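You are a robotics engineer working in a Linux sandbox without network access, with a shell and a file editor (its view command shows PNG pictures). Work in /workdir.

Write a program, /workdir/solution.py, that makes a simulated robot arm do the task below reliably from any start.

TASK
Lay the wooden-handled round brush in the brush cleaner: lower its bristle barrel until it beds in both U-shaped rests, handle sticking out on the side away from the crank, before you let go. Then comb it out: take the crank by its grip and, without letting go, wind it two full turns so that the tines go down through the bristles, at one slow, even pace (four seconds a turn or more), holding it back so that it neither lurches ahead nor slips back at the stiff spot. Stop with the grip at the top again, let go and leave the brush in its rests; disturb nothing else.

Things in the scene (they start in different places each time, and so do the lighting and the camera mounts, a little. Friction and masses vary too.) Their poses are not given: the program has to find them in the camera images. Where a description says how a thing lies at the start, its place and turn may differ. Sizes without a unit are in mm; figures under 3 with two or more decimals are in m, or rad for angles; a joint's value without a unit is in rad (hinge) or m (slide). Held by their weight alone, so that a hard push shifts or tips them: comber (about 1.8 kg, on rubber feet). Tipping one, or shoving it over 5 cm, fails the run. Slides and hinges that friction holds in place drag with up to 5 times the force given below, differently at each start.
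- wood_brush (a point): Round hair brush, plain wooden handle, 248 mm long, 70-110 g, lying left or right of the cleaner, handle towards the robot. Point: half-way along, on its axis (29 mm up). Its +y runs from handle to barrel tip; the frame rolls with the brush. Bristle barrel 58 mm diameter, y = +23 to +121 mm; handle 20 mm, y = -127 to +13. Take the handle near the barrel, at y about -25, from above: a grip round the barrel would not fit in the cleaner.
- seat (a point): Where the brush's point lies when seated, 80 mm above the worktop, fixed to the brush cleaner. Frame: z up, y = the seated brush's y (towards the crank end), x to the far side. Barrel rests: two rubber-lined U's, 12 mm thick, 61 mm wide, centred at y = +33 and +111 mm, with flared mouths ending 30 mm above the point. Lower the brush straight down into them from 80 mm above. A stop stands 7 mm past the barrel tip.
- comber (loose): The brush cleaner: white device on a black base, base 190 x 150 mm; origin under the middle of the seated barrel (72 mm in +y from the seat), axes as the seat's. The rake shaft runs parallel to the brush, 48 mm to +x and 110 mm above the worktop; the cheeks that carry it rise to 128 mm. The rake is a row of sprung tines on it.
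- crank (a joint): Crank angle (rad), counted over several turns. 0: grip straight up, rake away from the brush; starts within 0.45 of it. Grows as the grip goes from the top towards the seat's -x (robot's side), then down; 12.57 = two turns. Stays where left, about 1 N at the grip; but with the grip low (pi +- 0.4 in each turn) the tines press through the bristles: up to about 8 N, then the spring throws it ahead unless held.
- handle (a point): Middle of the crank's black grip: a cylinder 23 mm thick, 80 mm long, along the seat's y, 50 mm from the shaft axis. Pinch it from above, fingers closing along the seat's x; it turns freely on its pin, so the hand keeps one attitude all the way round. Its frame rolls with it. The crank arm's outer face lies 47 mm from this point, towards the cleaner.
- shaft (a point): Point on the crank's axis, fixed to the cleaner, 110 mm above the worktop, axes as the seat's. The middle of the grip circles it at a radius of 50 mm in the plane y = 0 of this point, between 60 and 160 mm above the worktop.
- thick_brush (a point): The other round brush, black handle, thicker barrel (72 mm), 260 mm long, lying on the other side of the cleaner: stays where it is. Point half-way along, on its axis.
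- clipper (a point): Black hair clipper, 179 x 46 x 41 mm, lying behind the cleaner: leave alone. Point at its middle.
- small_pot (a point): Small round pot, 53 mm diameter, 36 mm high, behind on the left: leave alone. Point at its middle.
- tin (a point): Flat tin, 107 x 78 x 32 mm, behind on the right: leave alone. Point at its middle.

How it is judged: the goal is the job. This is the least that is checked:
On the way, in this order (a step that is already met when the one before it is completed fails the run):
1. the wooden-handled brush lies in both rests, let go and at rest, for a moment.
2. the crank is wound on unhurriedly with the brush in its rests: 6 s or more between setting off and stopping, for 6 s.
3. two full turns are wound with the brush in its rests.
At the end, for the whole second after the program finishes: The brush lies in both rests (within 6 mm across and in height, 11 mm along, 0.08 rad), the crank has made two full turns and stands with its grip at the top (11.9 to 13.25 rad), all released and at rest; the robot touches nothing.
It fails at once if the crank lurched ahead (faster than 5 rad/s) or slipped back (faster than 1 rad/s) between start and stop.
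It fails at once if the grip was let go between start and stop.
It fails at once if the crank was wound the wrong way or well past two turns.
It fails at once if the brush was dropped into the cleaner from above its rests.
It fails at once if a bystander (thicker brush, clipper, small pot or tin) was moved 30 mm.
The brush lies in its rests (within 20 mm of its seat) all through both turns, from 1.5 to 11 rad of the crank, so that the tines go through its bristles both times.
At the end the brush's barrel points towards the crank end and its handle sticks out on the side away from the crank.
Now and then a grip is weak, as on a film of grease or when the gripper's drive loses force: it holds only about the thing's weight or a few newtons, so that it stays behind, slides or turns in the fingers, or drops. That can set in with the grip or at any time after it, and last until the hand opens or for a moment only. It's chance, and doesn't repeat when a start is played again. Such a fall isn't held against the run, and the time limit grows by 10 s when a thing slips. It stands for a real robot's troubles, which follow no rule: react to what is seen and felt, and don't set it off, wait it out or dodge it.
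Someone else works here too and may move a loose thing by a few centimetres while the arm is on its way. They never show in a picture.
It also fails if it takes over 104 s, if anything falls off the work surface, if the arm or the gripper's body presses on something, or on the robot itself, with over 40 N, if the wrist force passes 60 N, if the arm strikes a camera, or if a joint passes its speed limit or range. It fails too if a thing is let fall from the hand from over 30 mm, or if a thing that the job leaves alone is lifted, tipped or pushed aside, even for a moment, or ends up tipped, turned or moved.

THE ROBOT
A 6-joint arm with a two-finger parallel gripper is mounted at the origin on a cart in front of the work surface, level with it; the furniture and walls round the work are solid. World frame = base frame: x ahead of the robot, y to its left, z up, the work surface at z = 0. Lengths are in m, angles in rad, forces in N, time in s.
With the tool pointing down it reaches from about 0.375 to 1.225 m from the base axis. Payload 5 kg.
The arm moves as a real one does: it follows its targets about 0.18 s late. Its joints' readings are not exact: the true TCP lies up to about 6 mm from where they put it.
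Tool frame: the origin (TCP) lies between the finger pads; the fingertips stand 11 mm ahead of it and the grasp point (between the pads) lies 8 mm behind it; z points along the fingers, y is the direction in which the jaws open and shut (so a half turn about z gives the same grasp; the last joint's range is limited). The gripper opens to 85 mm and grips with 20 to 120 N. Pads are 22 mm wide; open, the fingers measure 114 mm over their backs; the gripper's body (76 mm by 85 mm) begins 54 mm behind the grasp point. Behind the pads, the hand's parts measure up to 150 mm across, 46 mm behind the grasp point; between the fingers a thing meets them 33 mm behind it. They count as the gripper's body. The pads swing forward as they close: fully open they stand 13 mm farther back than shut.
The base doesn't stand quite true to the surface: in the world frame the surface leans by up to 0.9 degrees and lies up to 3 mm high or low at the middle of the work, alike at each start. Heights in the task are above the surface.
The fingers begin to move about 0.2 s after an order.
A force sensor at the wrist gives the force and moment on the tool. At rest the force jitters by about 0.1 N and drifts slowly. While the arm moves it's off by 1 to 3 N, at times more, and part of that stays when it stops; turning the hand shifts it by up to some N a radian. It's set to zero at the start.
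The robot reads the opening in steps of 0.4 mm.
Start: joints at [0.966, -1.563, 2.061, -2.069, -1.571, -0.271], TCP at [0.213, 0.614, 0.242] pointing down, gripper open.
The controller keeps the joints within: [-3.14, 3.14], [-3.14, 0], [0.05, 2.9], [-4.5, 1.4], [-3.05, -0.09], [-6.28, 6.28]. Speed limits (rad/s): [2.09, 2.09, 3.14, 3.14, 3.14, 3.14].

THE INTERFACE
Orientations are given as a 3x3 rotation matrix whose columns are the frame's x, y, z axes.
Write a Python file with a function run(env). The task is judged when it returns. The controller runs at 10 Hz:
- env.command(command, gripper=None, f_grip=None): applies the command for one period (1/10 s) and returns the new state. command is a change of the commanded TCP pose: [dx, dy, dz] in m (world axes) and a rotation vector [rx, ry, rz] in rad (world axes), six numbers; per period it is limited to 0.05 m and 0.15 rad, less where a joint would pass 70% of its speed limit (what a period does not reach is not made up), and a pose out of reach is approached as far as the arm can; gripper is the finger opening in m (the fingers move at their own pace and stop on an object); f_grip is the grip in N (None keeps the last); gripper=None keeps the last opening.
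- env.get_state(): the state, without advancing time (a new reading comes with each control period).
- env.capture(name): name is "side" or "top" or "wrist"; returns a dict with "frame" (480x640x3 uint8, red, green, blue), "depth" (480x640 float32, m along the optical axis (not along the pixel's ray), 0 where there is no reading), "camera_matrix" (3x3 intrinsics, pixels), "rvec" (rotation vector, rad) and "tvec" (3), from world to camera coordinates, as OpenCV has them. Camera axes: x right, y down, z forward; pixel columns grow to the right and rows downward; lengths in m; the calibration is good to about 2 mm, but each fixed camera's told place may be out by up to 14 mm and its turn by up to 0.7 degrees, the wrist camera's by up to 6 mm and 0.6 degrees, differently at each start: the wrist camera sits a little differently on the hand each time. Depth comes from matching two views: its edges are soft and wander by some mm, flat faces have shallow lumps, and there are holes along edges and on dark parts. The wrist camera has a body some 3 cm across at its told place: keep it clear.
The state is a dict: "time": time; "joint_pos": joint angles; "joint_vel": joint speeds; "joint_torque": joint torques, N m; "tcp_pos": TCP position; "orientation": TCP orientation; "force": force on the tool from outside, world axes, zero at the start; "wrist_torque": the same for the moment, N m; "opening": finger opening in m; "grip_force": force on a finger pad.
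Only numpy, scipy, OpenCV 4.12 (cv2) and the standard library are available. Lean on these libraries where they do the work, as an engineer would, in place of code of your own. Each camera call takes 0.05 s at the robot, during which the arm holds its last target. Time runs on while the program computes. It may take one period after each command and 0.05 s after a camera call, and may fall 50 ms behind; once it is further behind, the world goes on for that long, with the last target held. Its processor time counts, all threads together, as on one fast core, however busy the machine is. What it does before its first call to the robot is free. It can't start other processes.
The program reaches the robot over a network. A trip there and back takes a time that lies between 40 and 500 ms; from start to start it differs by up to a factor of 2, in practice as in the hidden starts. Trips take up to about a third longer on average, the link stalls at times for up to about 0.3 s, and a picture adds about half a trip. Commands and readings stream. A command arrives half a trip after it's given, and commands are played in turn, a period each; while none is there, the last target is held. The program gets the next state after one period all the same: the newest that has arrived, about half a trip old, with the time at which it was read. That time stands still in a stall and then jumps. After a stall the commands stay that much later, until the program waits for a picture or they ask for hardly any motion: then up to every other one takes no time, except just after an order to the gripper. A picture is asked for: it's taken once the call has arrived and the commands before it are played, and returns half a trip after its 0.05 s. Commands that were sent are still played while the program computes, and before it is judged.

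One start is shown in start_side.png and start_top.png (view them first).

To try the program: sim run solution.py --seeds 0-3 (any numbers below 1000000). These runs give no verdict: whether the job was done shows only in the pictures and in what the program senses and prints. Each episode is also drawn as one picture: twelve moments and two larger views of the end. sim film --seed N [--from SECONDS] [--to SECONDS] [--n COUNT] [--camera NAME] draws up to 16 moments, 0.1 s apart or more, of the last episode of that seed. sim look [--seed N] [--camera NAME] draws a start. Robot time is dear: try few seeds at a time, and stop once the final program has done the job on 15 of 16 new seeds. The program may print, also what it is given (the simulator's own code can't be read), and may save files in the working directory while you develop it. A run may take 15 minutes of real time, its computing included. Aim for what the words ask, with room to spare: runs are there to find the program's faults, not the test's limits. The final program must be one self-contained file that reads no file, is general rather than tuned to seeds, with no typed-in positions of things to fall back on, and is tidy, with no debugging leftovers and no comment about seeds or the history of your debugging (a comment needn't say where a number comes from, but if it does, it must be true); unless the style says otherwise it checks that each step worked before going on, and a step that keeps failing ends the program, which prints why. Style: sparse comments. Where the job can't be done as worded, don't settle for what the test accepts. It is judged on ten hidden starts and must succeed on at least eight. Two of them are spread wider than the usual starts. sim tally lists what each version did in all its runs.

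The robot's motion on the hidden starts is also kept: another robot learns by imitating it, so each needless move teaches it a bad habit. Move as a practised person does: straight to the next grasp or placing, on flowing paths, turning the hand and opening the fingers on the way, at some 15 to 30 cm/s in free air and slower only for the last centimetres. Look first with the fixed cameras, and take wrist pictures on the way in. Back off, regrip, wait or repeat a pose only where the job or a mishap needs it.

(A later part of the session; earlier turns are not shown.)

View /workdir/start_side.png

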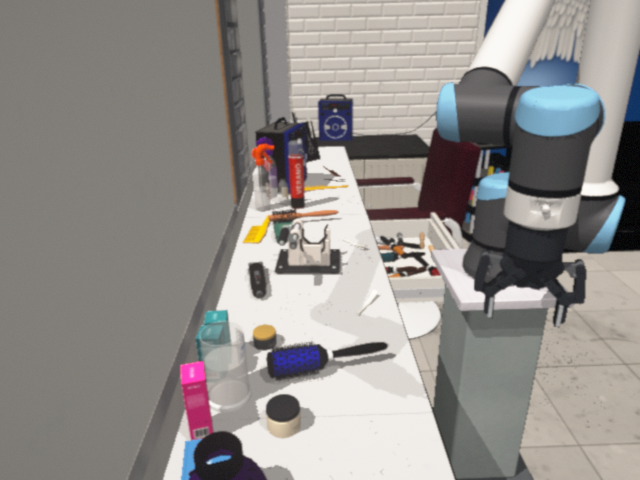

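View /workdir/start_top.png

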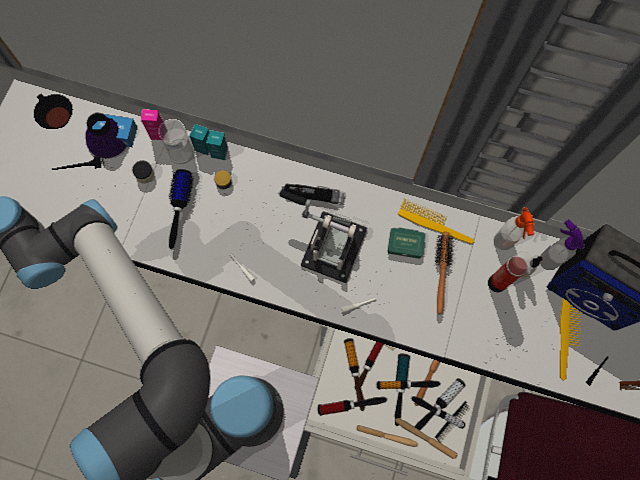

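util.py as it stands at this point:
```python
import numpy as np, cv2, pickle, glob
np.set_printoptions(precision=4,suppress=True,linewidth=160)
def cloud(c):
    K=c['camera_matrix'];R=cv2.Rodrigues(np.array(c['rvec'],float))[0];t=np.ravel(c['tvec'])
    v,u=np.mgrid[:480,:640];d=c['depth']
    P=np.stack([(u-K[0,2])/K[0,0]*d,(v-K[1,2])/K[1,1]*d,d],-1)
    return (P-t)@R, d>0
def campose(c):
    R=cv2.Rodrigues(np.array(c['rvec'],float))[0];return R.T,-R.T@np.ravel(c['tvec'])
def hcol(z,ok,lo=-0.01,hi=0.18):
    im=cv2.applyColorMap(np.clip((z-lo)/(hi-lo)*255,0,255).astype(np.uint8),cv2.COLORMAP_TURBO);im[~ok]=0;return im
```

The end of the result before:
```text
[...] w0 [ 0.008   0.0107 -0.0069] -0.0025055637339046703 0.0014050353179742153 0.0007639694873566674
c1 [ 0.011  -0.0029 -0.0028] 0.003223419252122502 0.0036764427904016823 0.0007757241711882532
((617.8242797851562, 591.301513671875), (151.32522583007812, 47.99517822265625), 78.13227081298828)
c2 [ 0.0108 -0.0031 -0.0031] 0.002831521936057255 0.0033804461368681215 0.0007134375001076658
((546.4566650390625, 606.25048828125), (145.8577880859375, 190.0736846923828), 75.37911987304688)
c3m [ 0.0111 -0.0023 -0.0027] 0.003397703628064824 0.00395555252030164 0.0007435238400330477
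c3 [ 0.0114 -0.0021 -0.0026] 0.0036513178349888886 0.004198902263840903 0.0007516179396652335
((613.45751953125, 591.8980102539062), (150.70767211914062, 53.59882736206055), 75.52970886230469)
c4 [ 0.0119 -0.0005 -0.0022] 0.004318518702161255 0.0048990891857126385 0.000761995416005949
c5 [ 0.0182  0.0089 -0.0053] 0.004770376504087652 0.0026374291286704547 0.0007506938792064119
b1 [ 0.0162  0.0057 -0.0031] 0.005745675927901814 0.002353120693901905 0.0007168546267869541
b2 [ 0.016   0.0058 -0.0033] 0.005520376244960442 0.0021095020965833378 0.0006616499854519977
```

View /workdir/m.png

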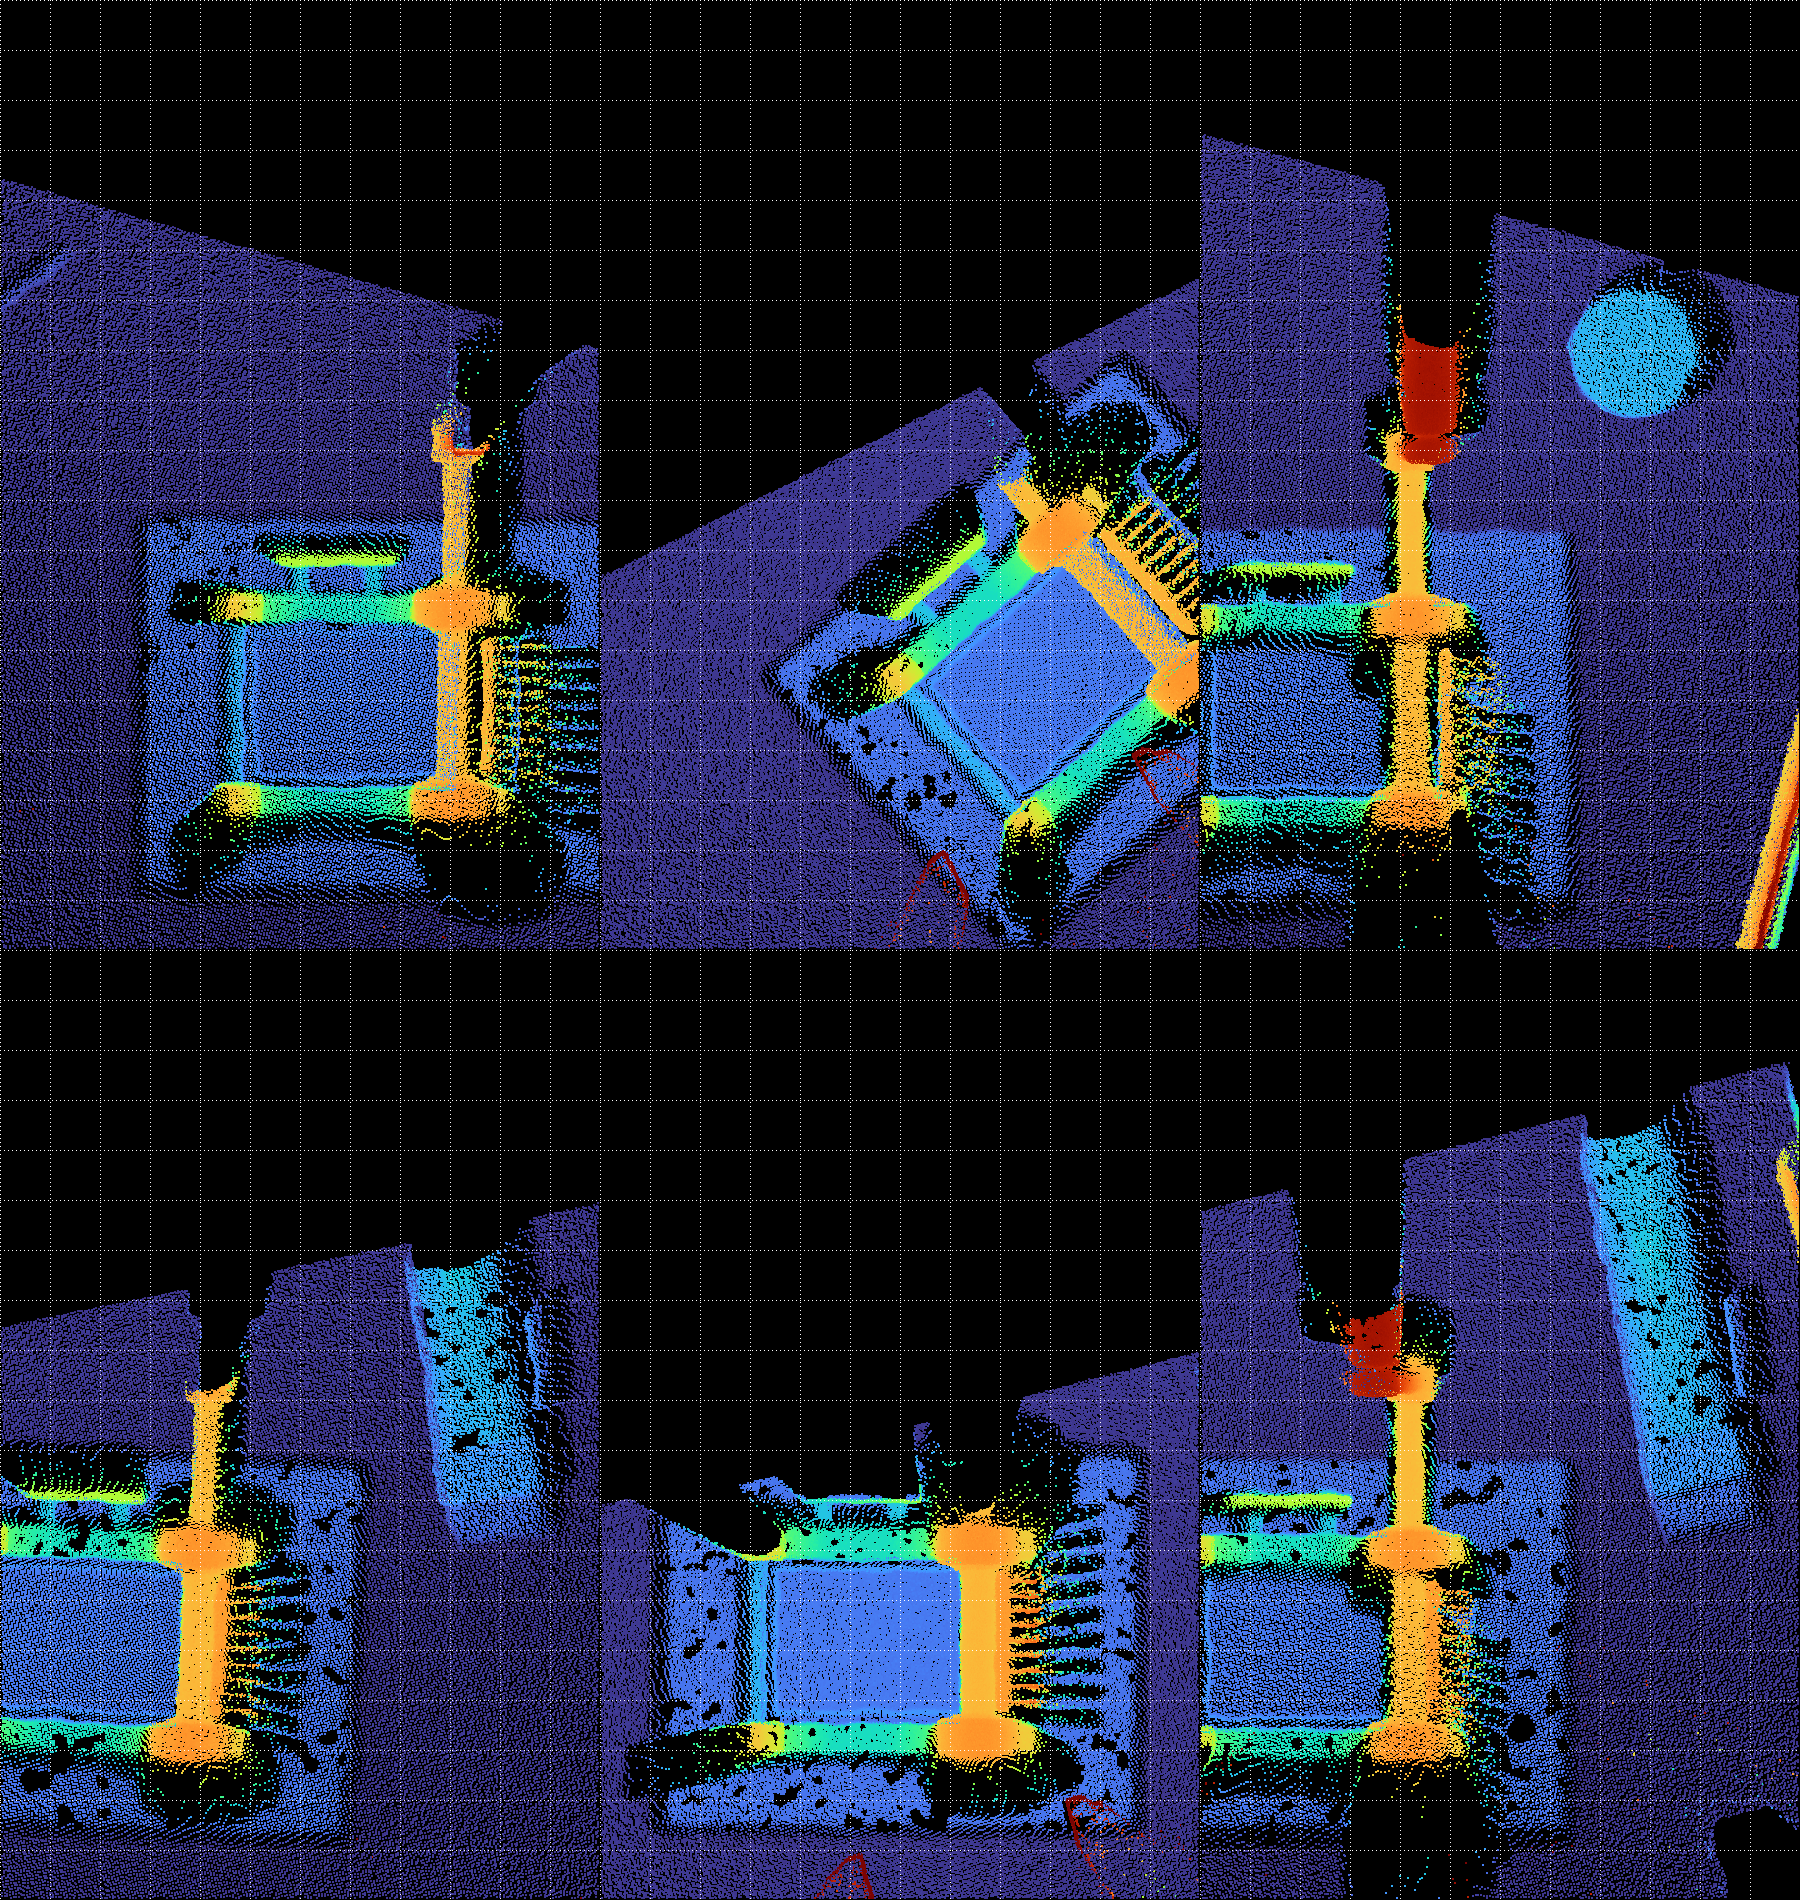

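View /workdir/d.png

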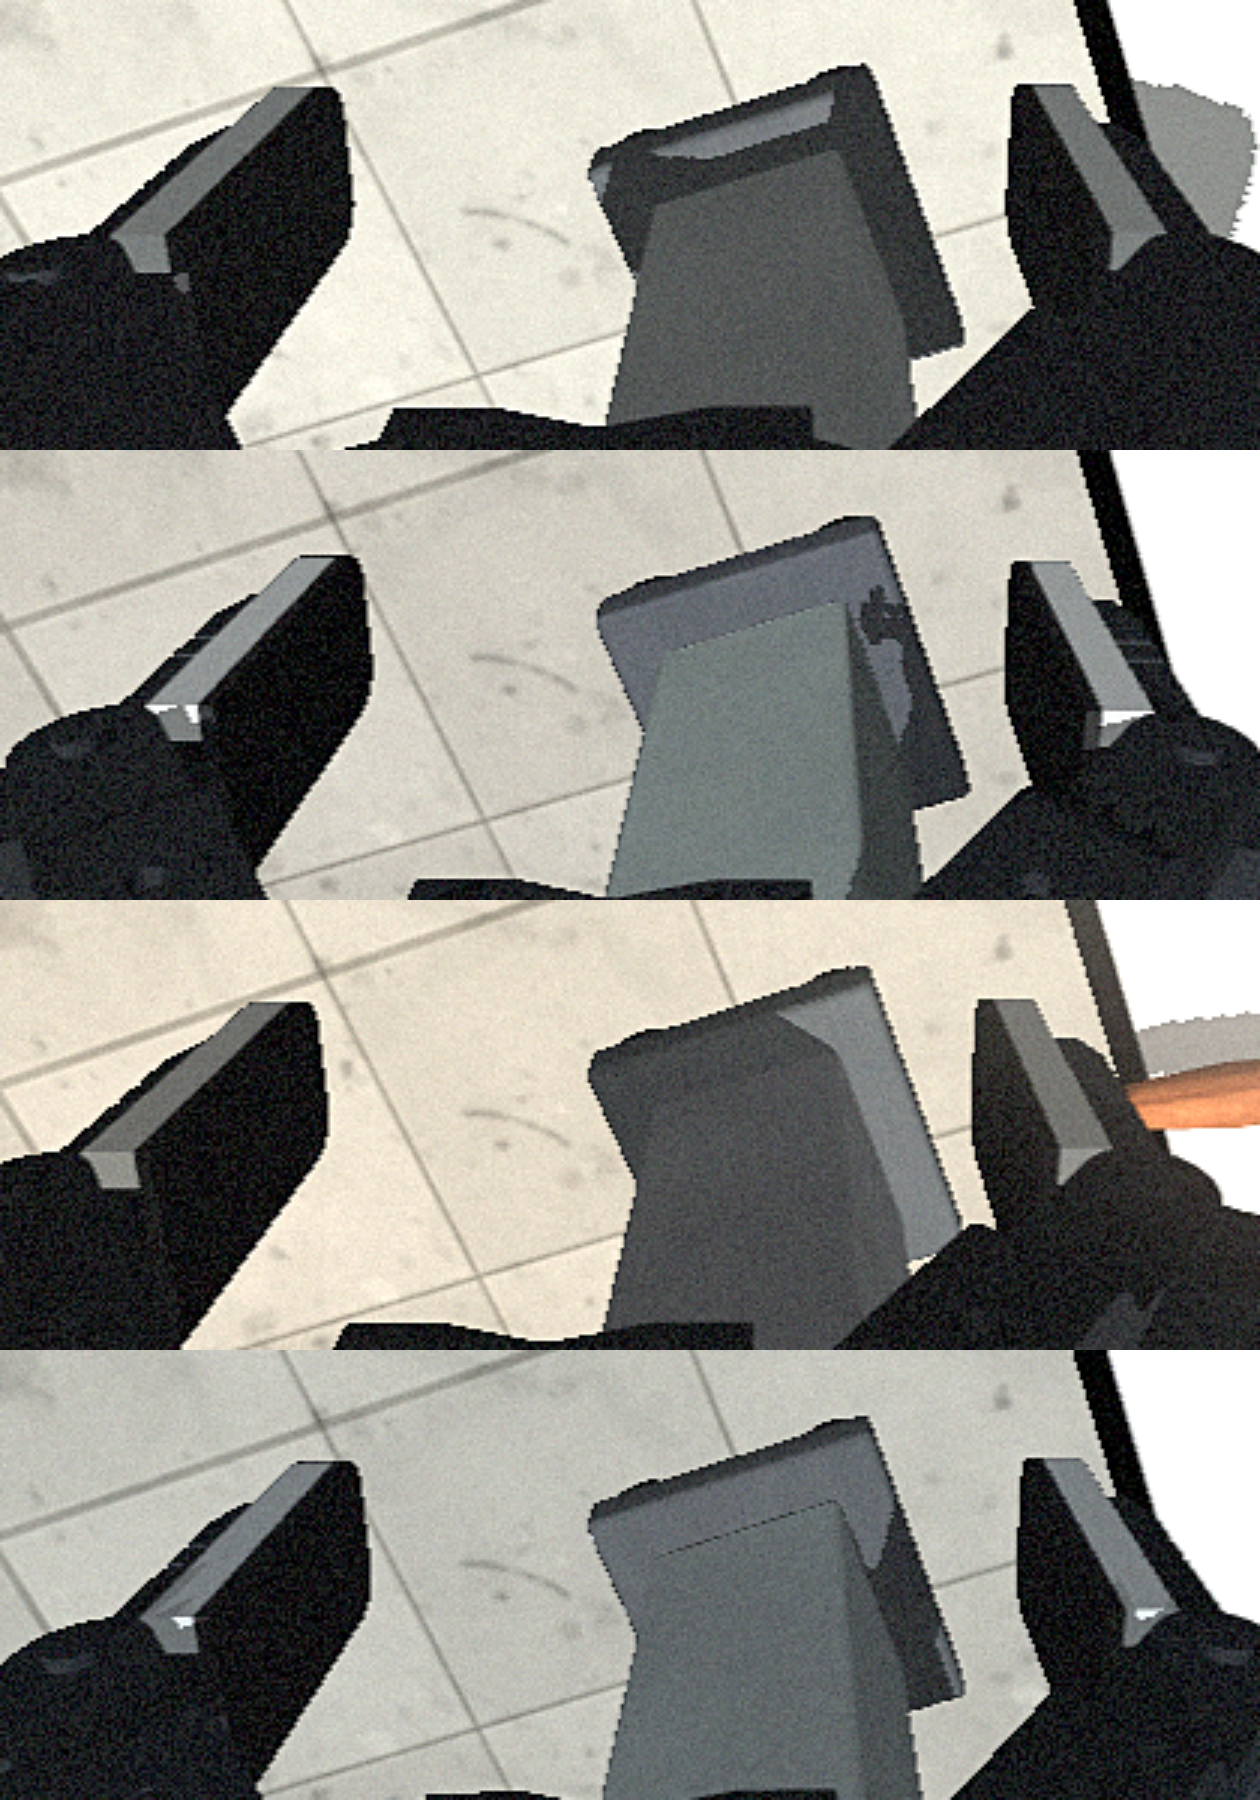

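```bash
cd /workdir; cat > a2.py <<'E'
from util import *
def scat(a,b,rng,S,col=None,grid=10):
    W=int((rng[1]-rng[0])*S);H=int((rng[3]-rng[2])*S);im=np.full((H,W,3),255,np.uint8)
    for g in np.arange(np.ceil(rng[0]/grid)*grid,rng[1],grid): im[:,int((g-rng[0])*S)]=(200,200,200) if g else (0,0,255)
    for g in np.arange(np.ceil(rng[2]/grid)*grid,rng[3],grid): im[min(H-1,int((rng[3]-g)*S))]=(200,200,200) if g else (0,0,255)
    u=((a-rng[0])*S).astype(int);v=((rng[3]-b)*S).astype(int);m=(u>=0)&(u<W-1)&(v>=0)&(v<H-1)
    for i in (0,1):
        for j in (0,1): im[v[m]+i,u[m]+j]=0 if col is None else col[m]
    return im
if __name__=='__main__':
  rows=[]
  for f in sorted(glob.glob('data/cap*')):
    d=pickle.load(open(f,'rb'));s=d['s'];P,ok=cloud(d['wrist']);q=(P[ok]-s['tcp_pos'])@s['orientation']*1000
    col=np.clip(d['wrist']['frame'][ok][:,::-1]*3.,0,255);col[:,0]=0
    m=(q[:,2]>-50)&(q[:,2]<30);q=q[m];col=col[m];k=q[:,2]>-28
    rows.append(np.hstack([scat(q[:,1],q[:,2],(-70,70,-50,20),6,col),scat(q[k,1],q[k,0],(-70,70,-35,35),6,col[k]),scat(q[:,0],q[:,2],(-25,25,-50,20),6,col)]))
  cv2.imwrite('m.png',np.vstack(rows))
  rows=[]
  for f in sorted(glob.glob('data/ex_*')):
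    L=pickle.load(open(f,'rb'))
    for tag,c,s,p in L['caps'][-2:]:
        P,ok=cloud(c);hsv=cv2.cvtColor(c['frame'],cv2.COLOR_RGB2HSV)
        w=ok&(hsv[...,0]>4)&(hsv[...,0]<17)&(hsv[...,1]>110)&(hsv[...,2]>40)&(P[...,2]>.02)&(P[...,2]<.07)&(abs(P[...,1]-p[1])<.1)
        q=P[w];o=q.mean(0);print(np.percentile(hsv[w],[1,10,50,90,99],axis=0).T);a=np.linalg.svd(q[:,:2]-o[:2],full_matrices=False)[2][0];a*=np.sign(a[0])
        m=ok&(P[...,2]>.012)&(P[...,2]<.075);q=P[m];y=(q[:,:2]-o[:2])@a*1000;x=(q[:,:2]-o[:2])@[a[1],-a[0]]*1000
        y0=np.percentile(y[w[m]&(abs(x)<15)],.05);y=y-y0-127;k=abs(x)<40;col=c['frame'][m][:,::-1]
        rows.append(np.hstack([scat(y[k],x[k],(-140,140,-40,40),3.5,col[k]),scat(y[k],q[k,2]*1000,(-140,140,-5,75),3.5,col[k])]))
  cv2.imwrite('d.png',np.vstack(rows))
E
python3 a2.py
```

View /workdir/m.png

View /workdir/d.png

```text
[[  7.   9.  11.  12.  14.]
 [112. 120. 134. 151. 168.]
 [ 55.  67. 109. 130. 139.]]
[[  7.   9.  11.  12.  14.]
 [113. 124. 140. 158. 185.]
 [ 51.  63. 107. 134. 144.]]
[[  6.   9.  12.  14.  16.]
 [116. 131. 145. 168. 204.]
 [ 43.  50.  75. 118. 131.]]
[[  7.  10.  12.  13.  15.]
 [116. 131. 143. 163. 194.]
 [ 45.  55.  70. 128. 143.]]
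```

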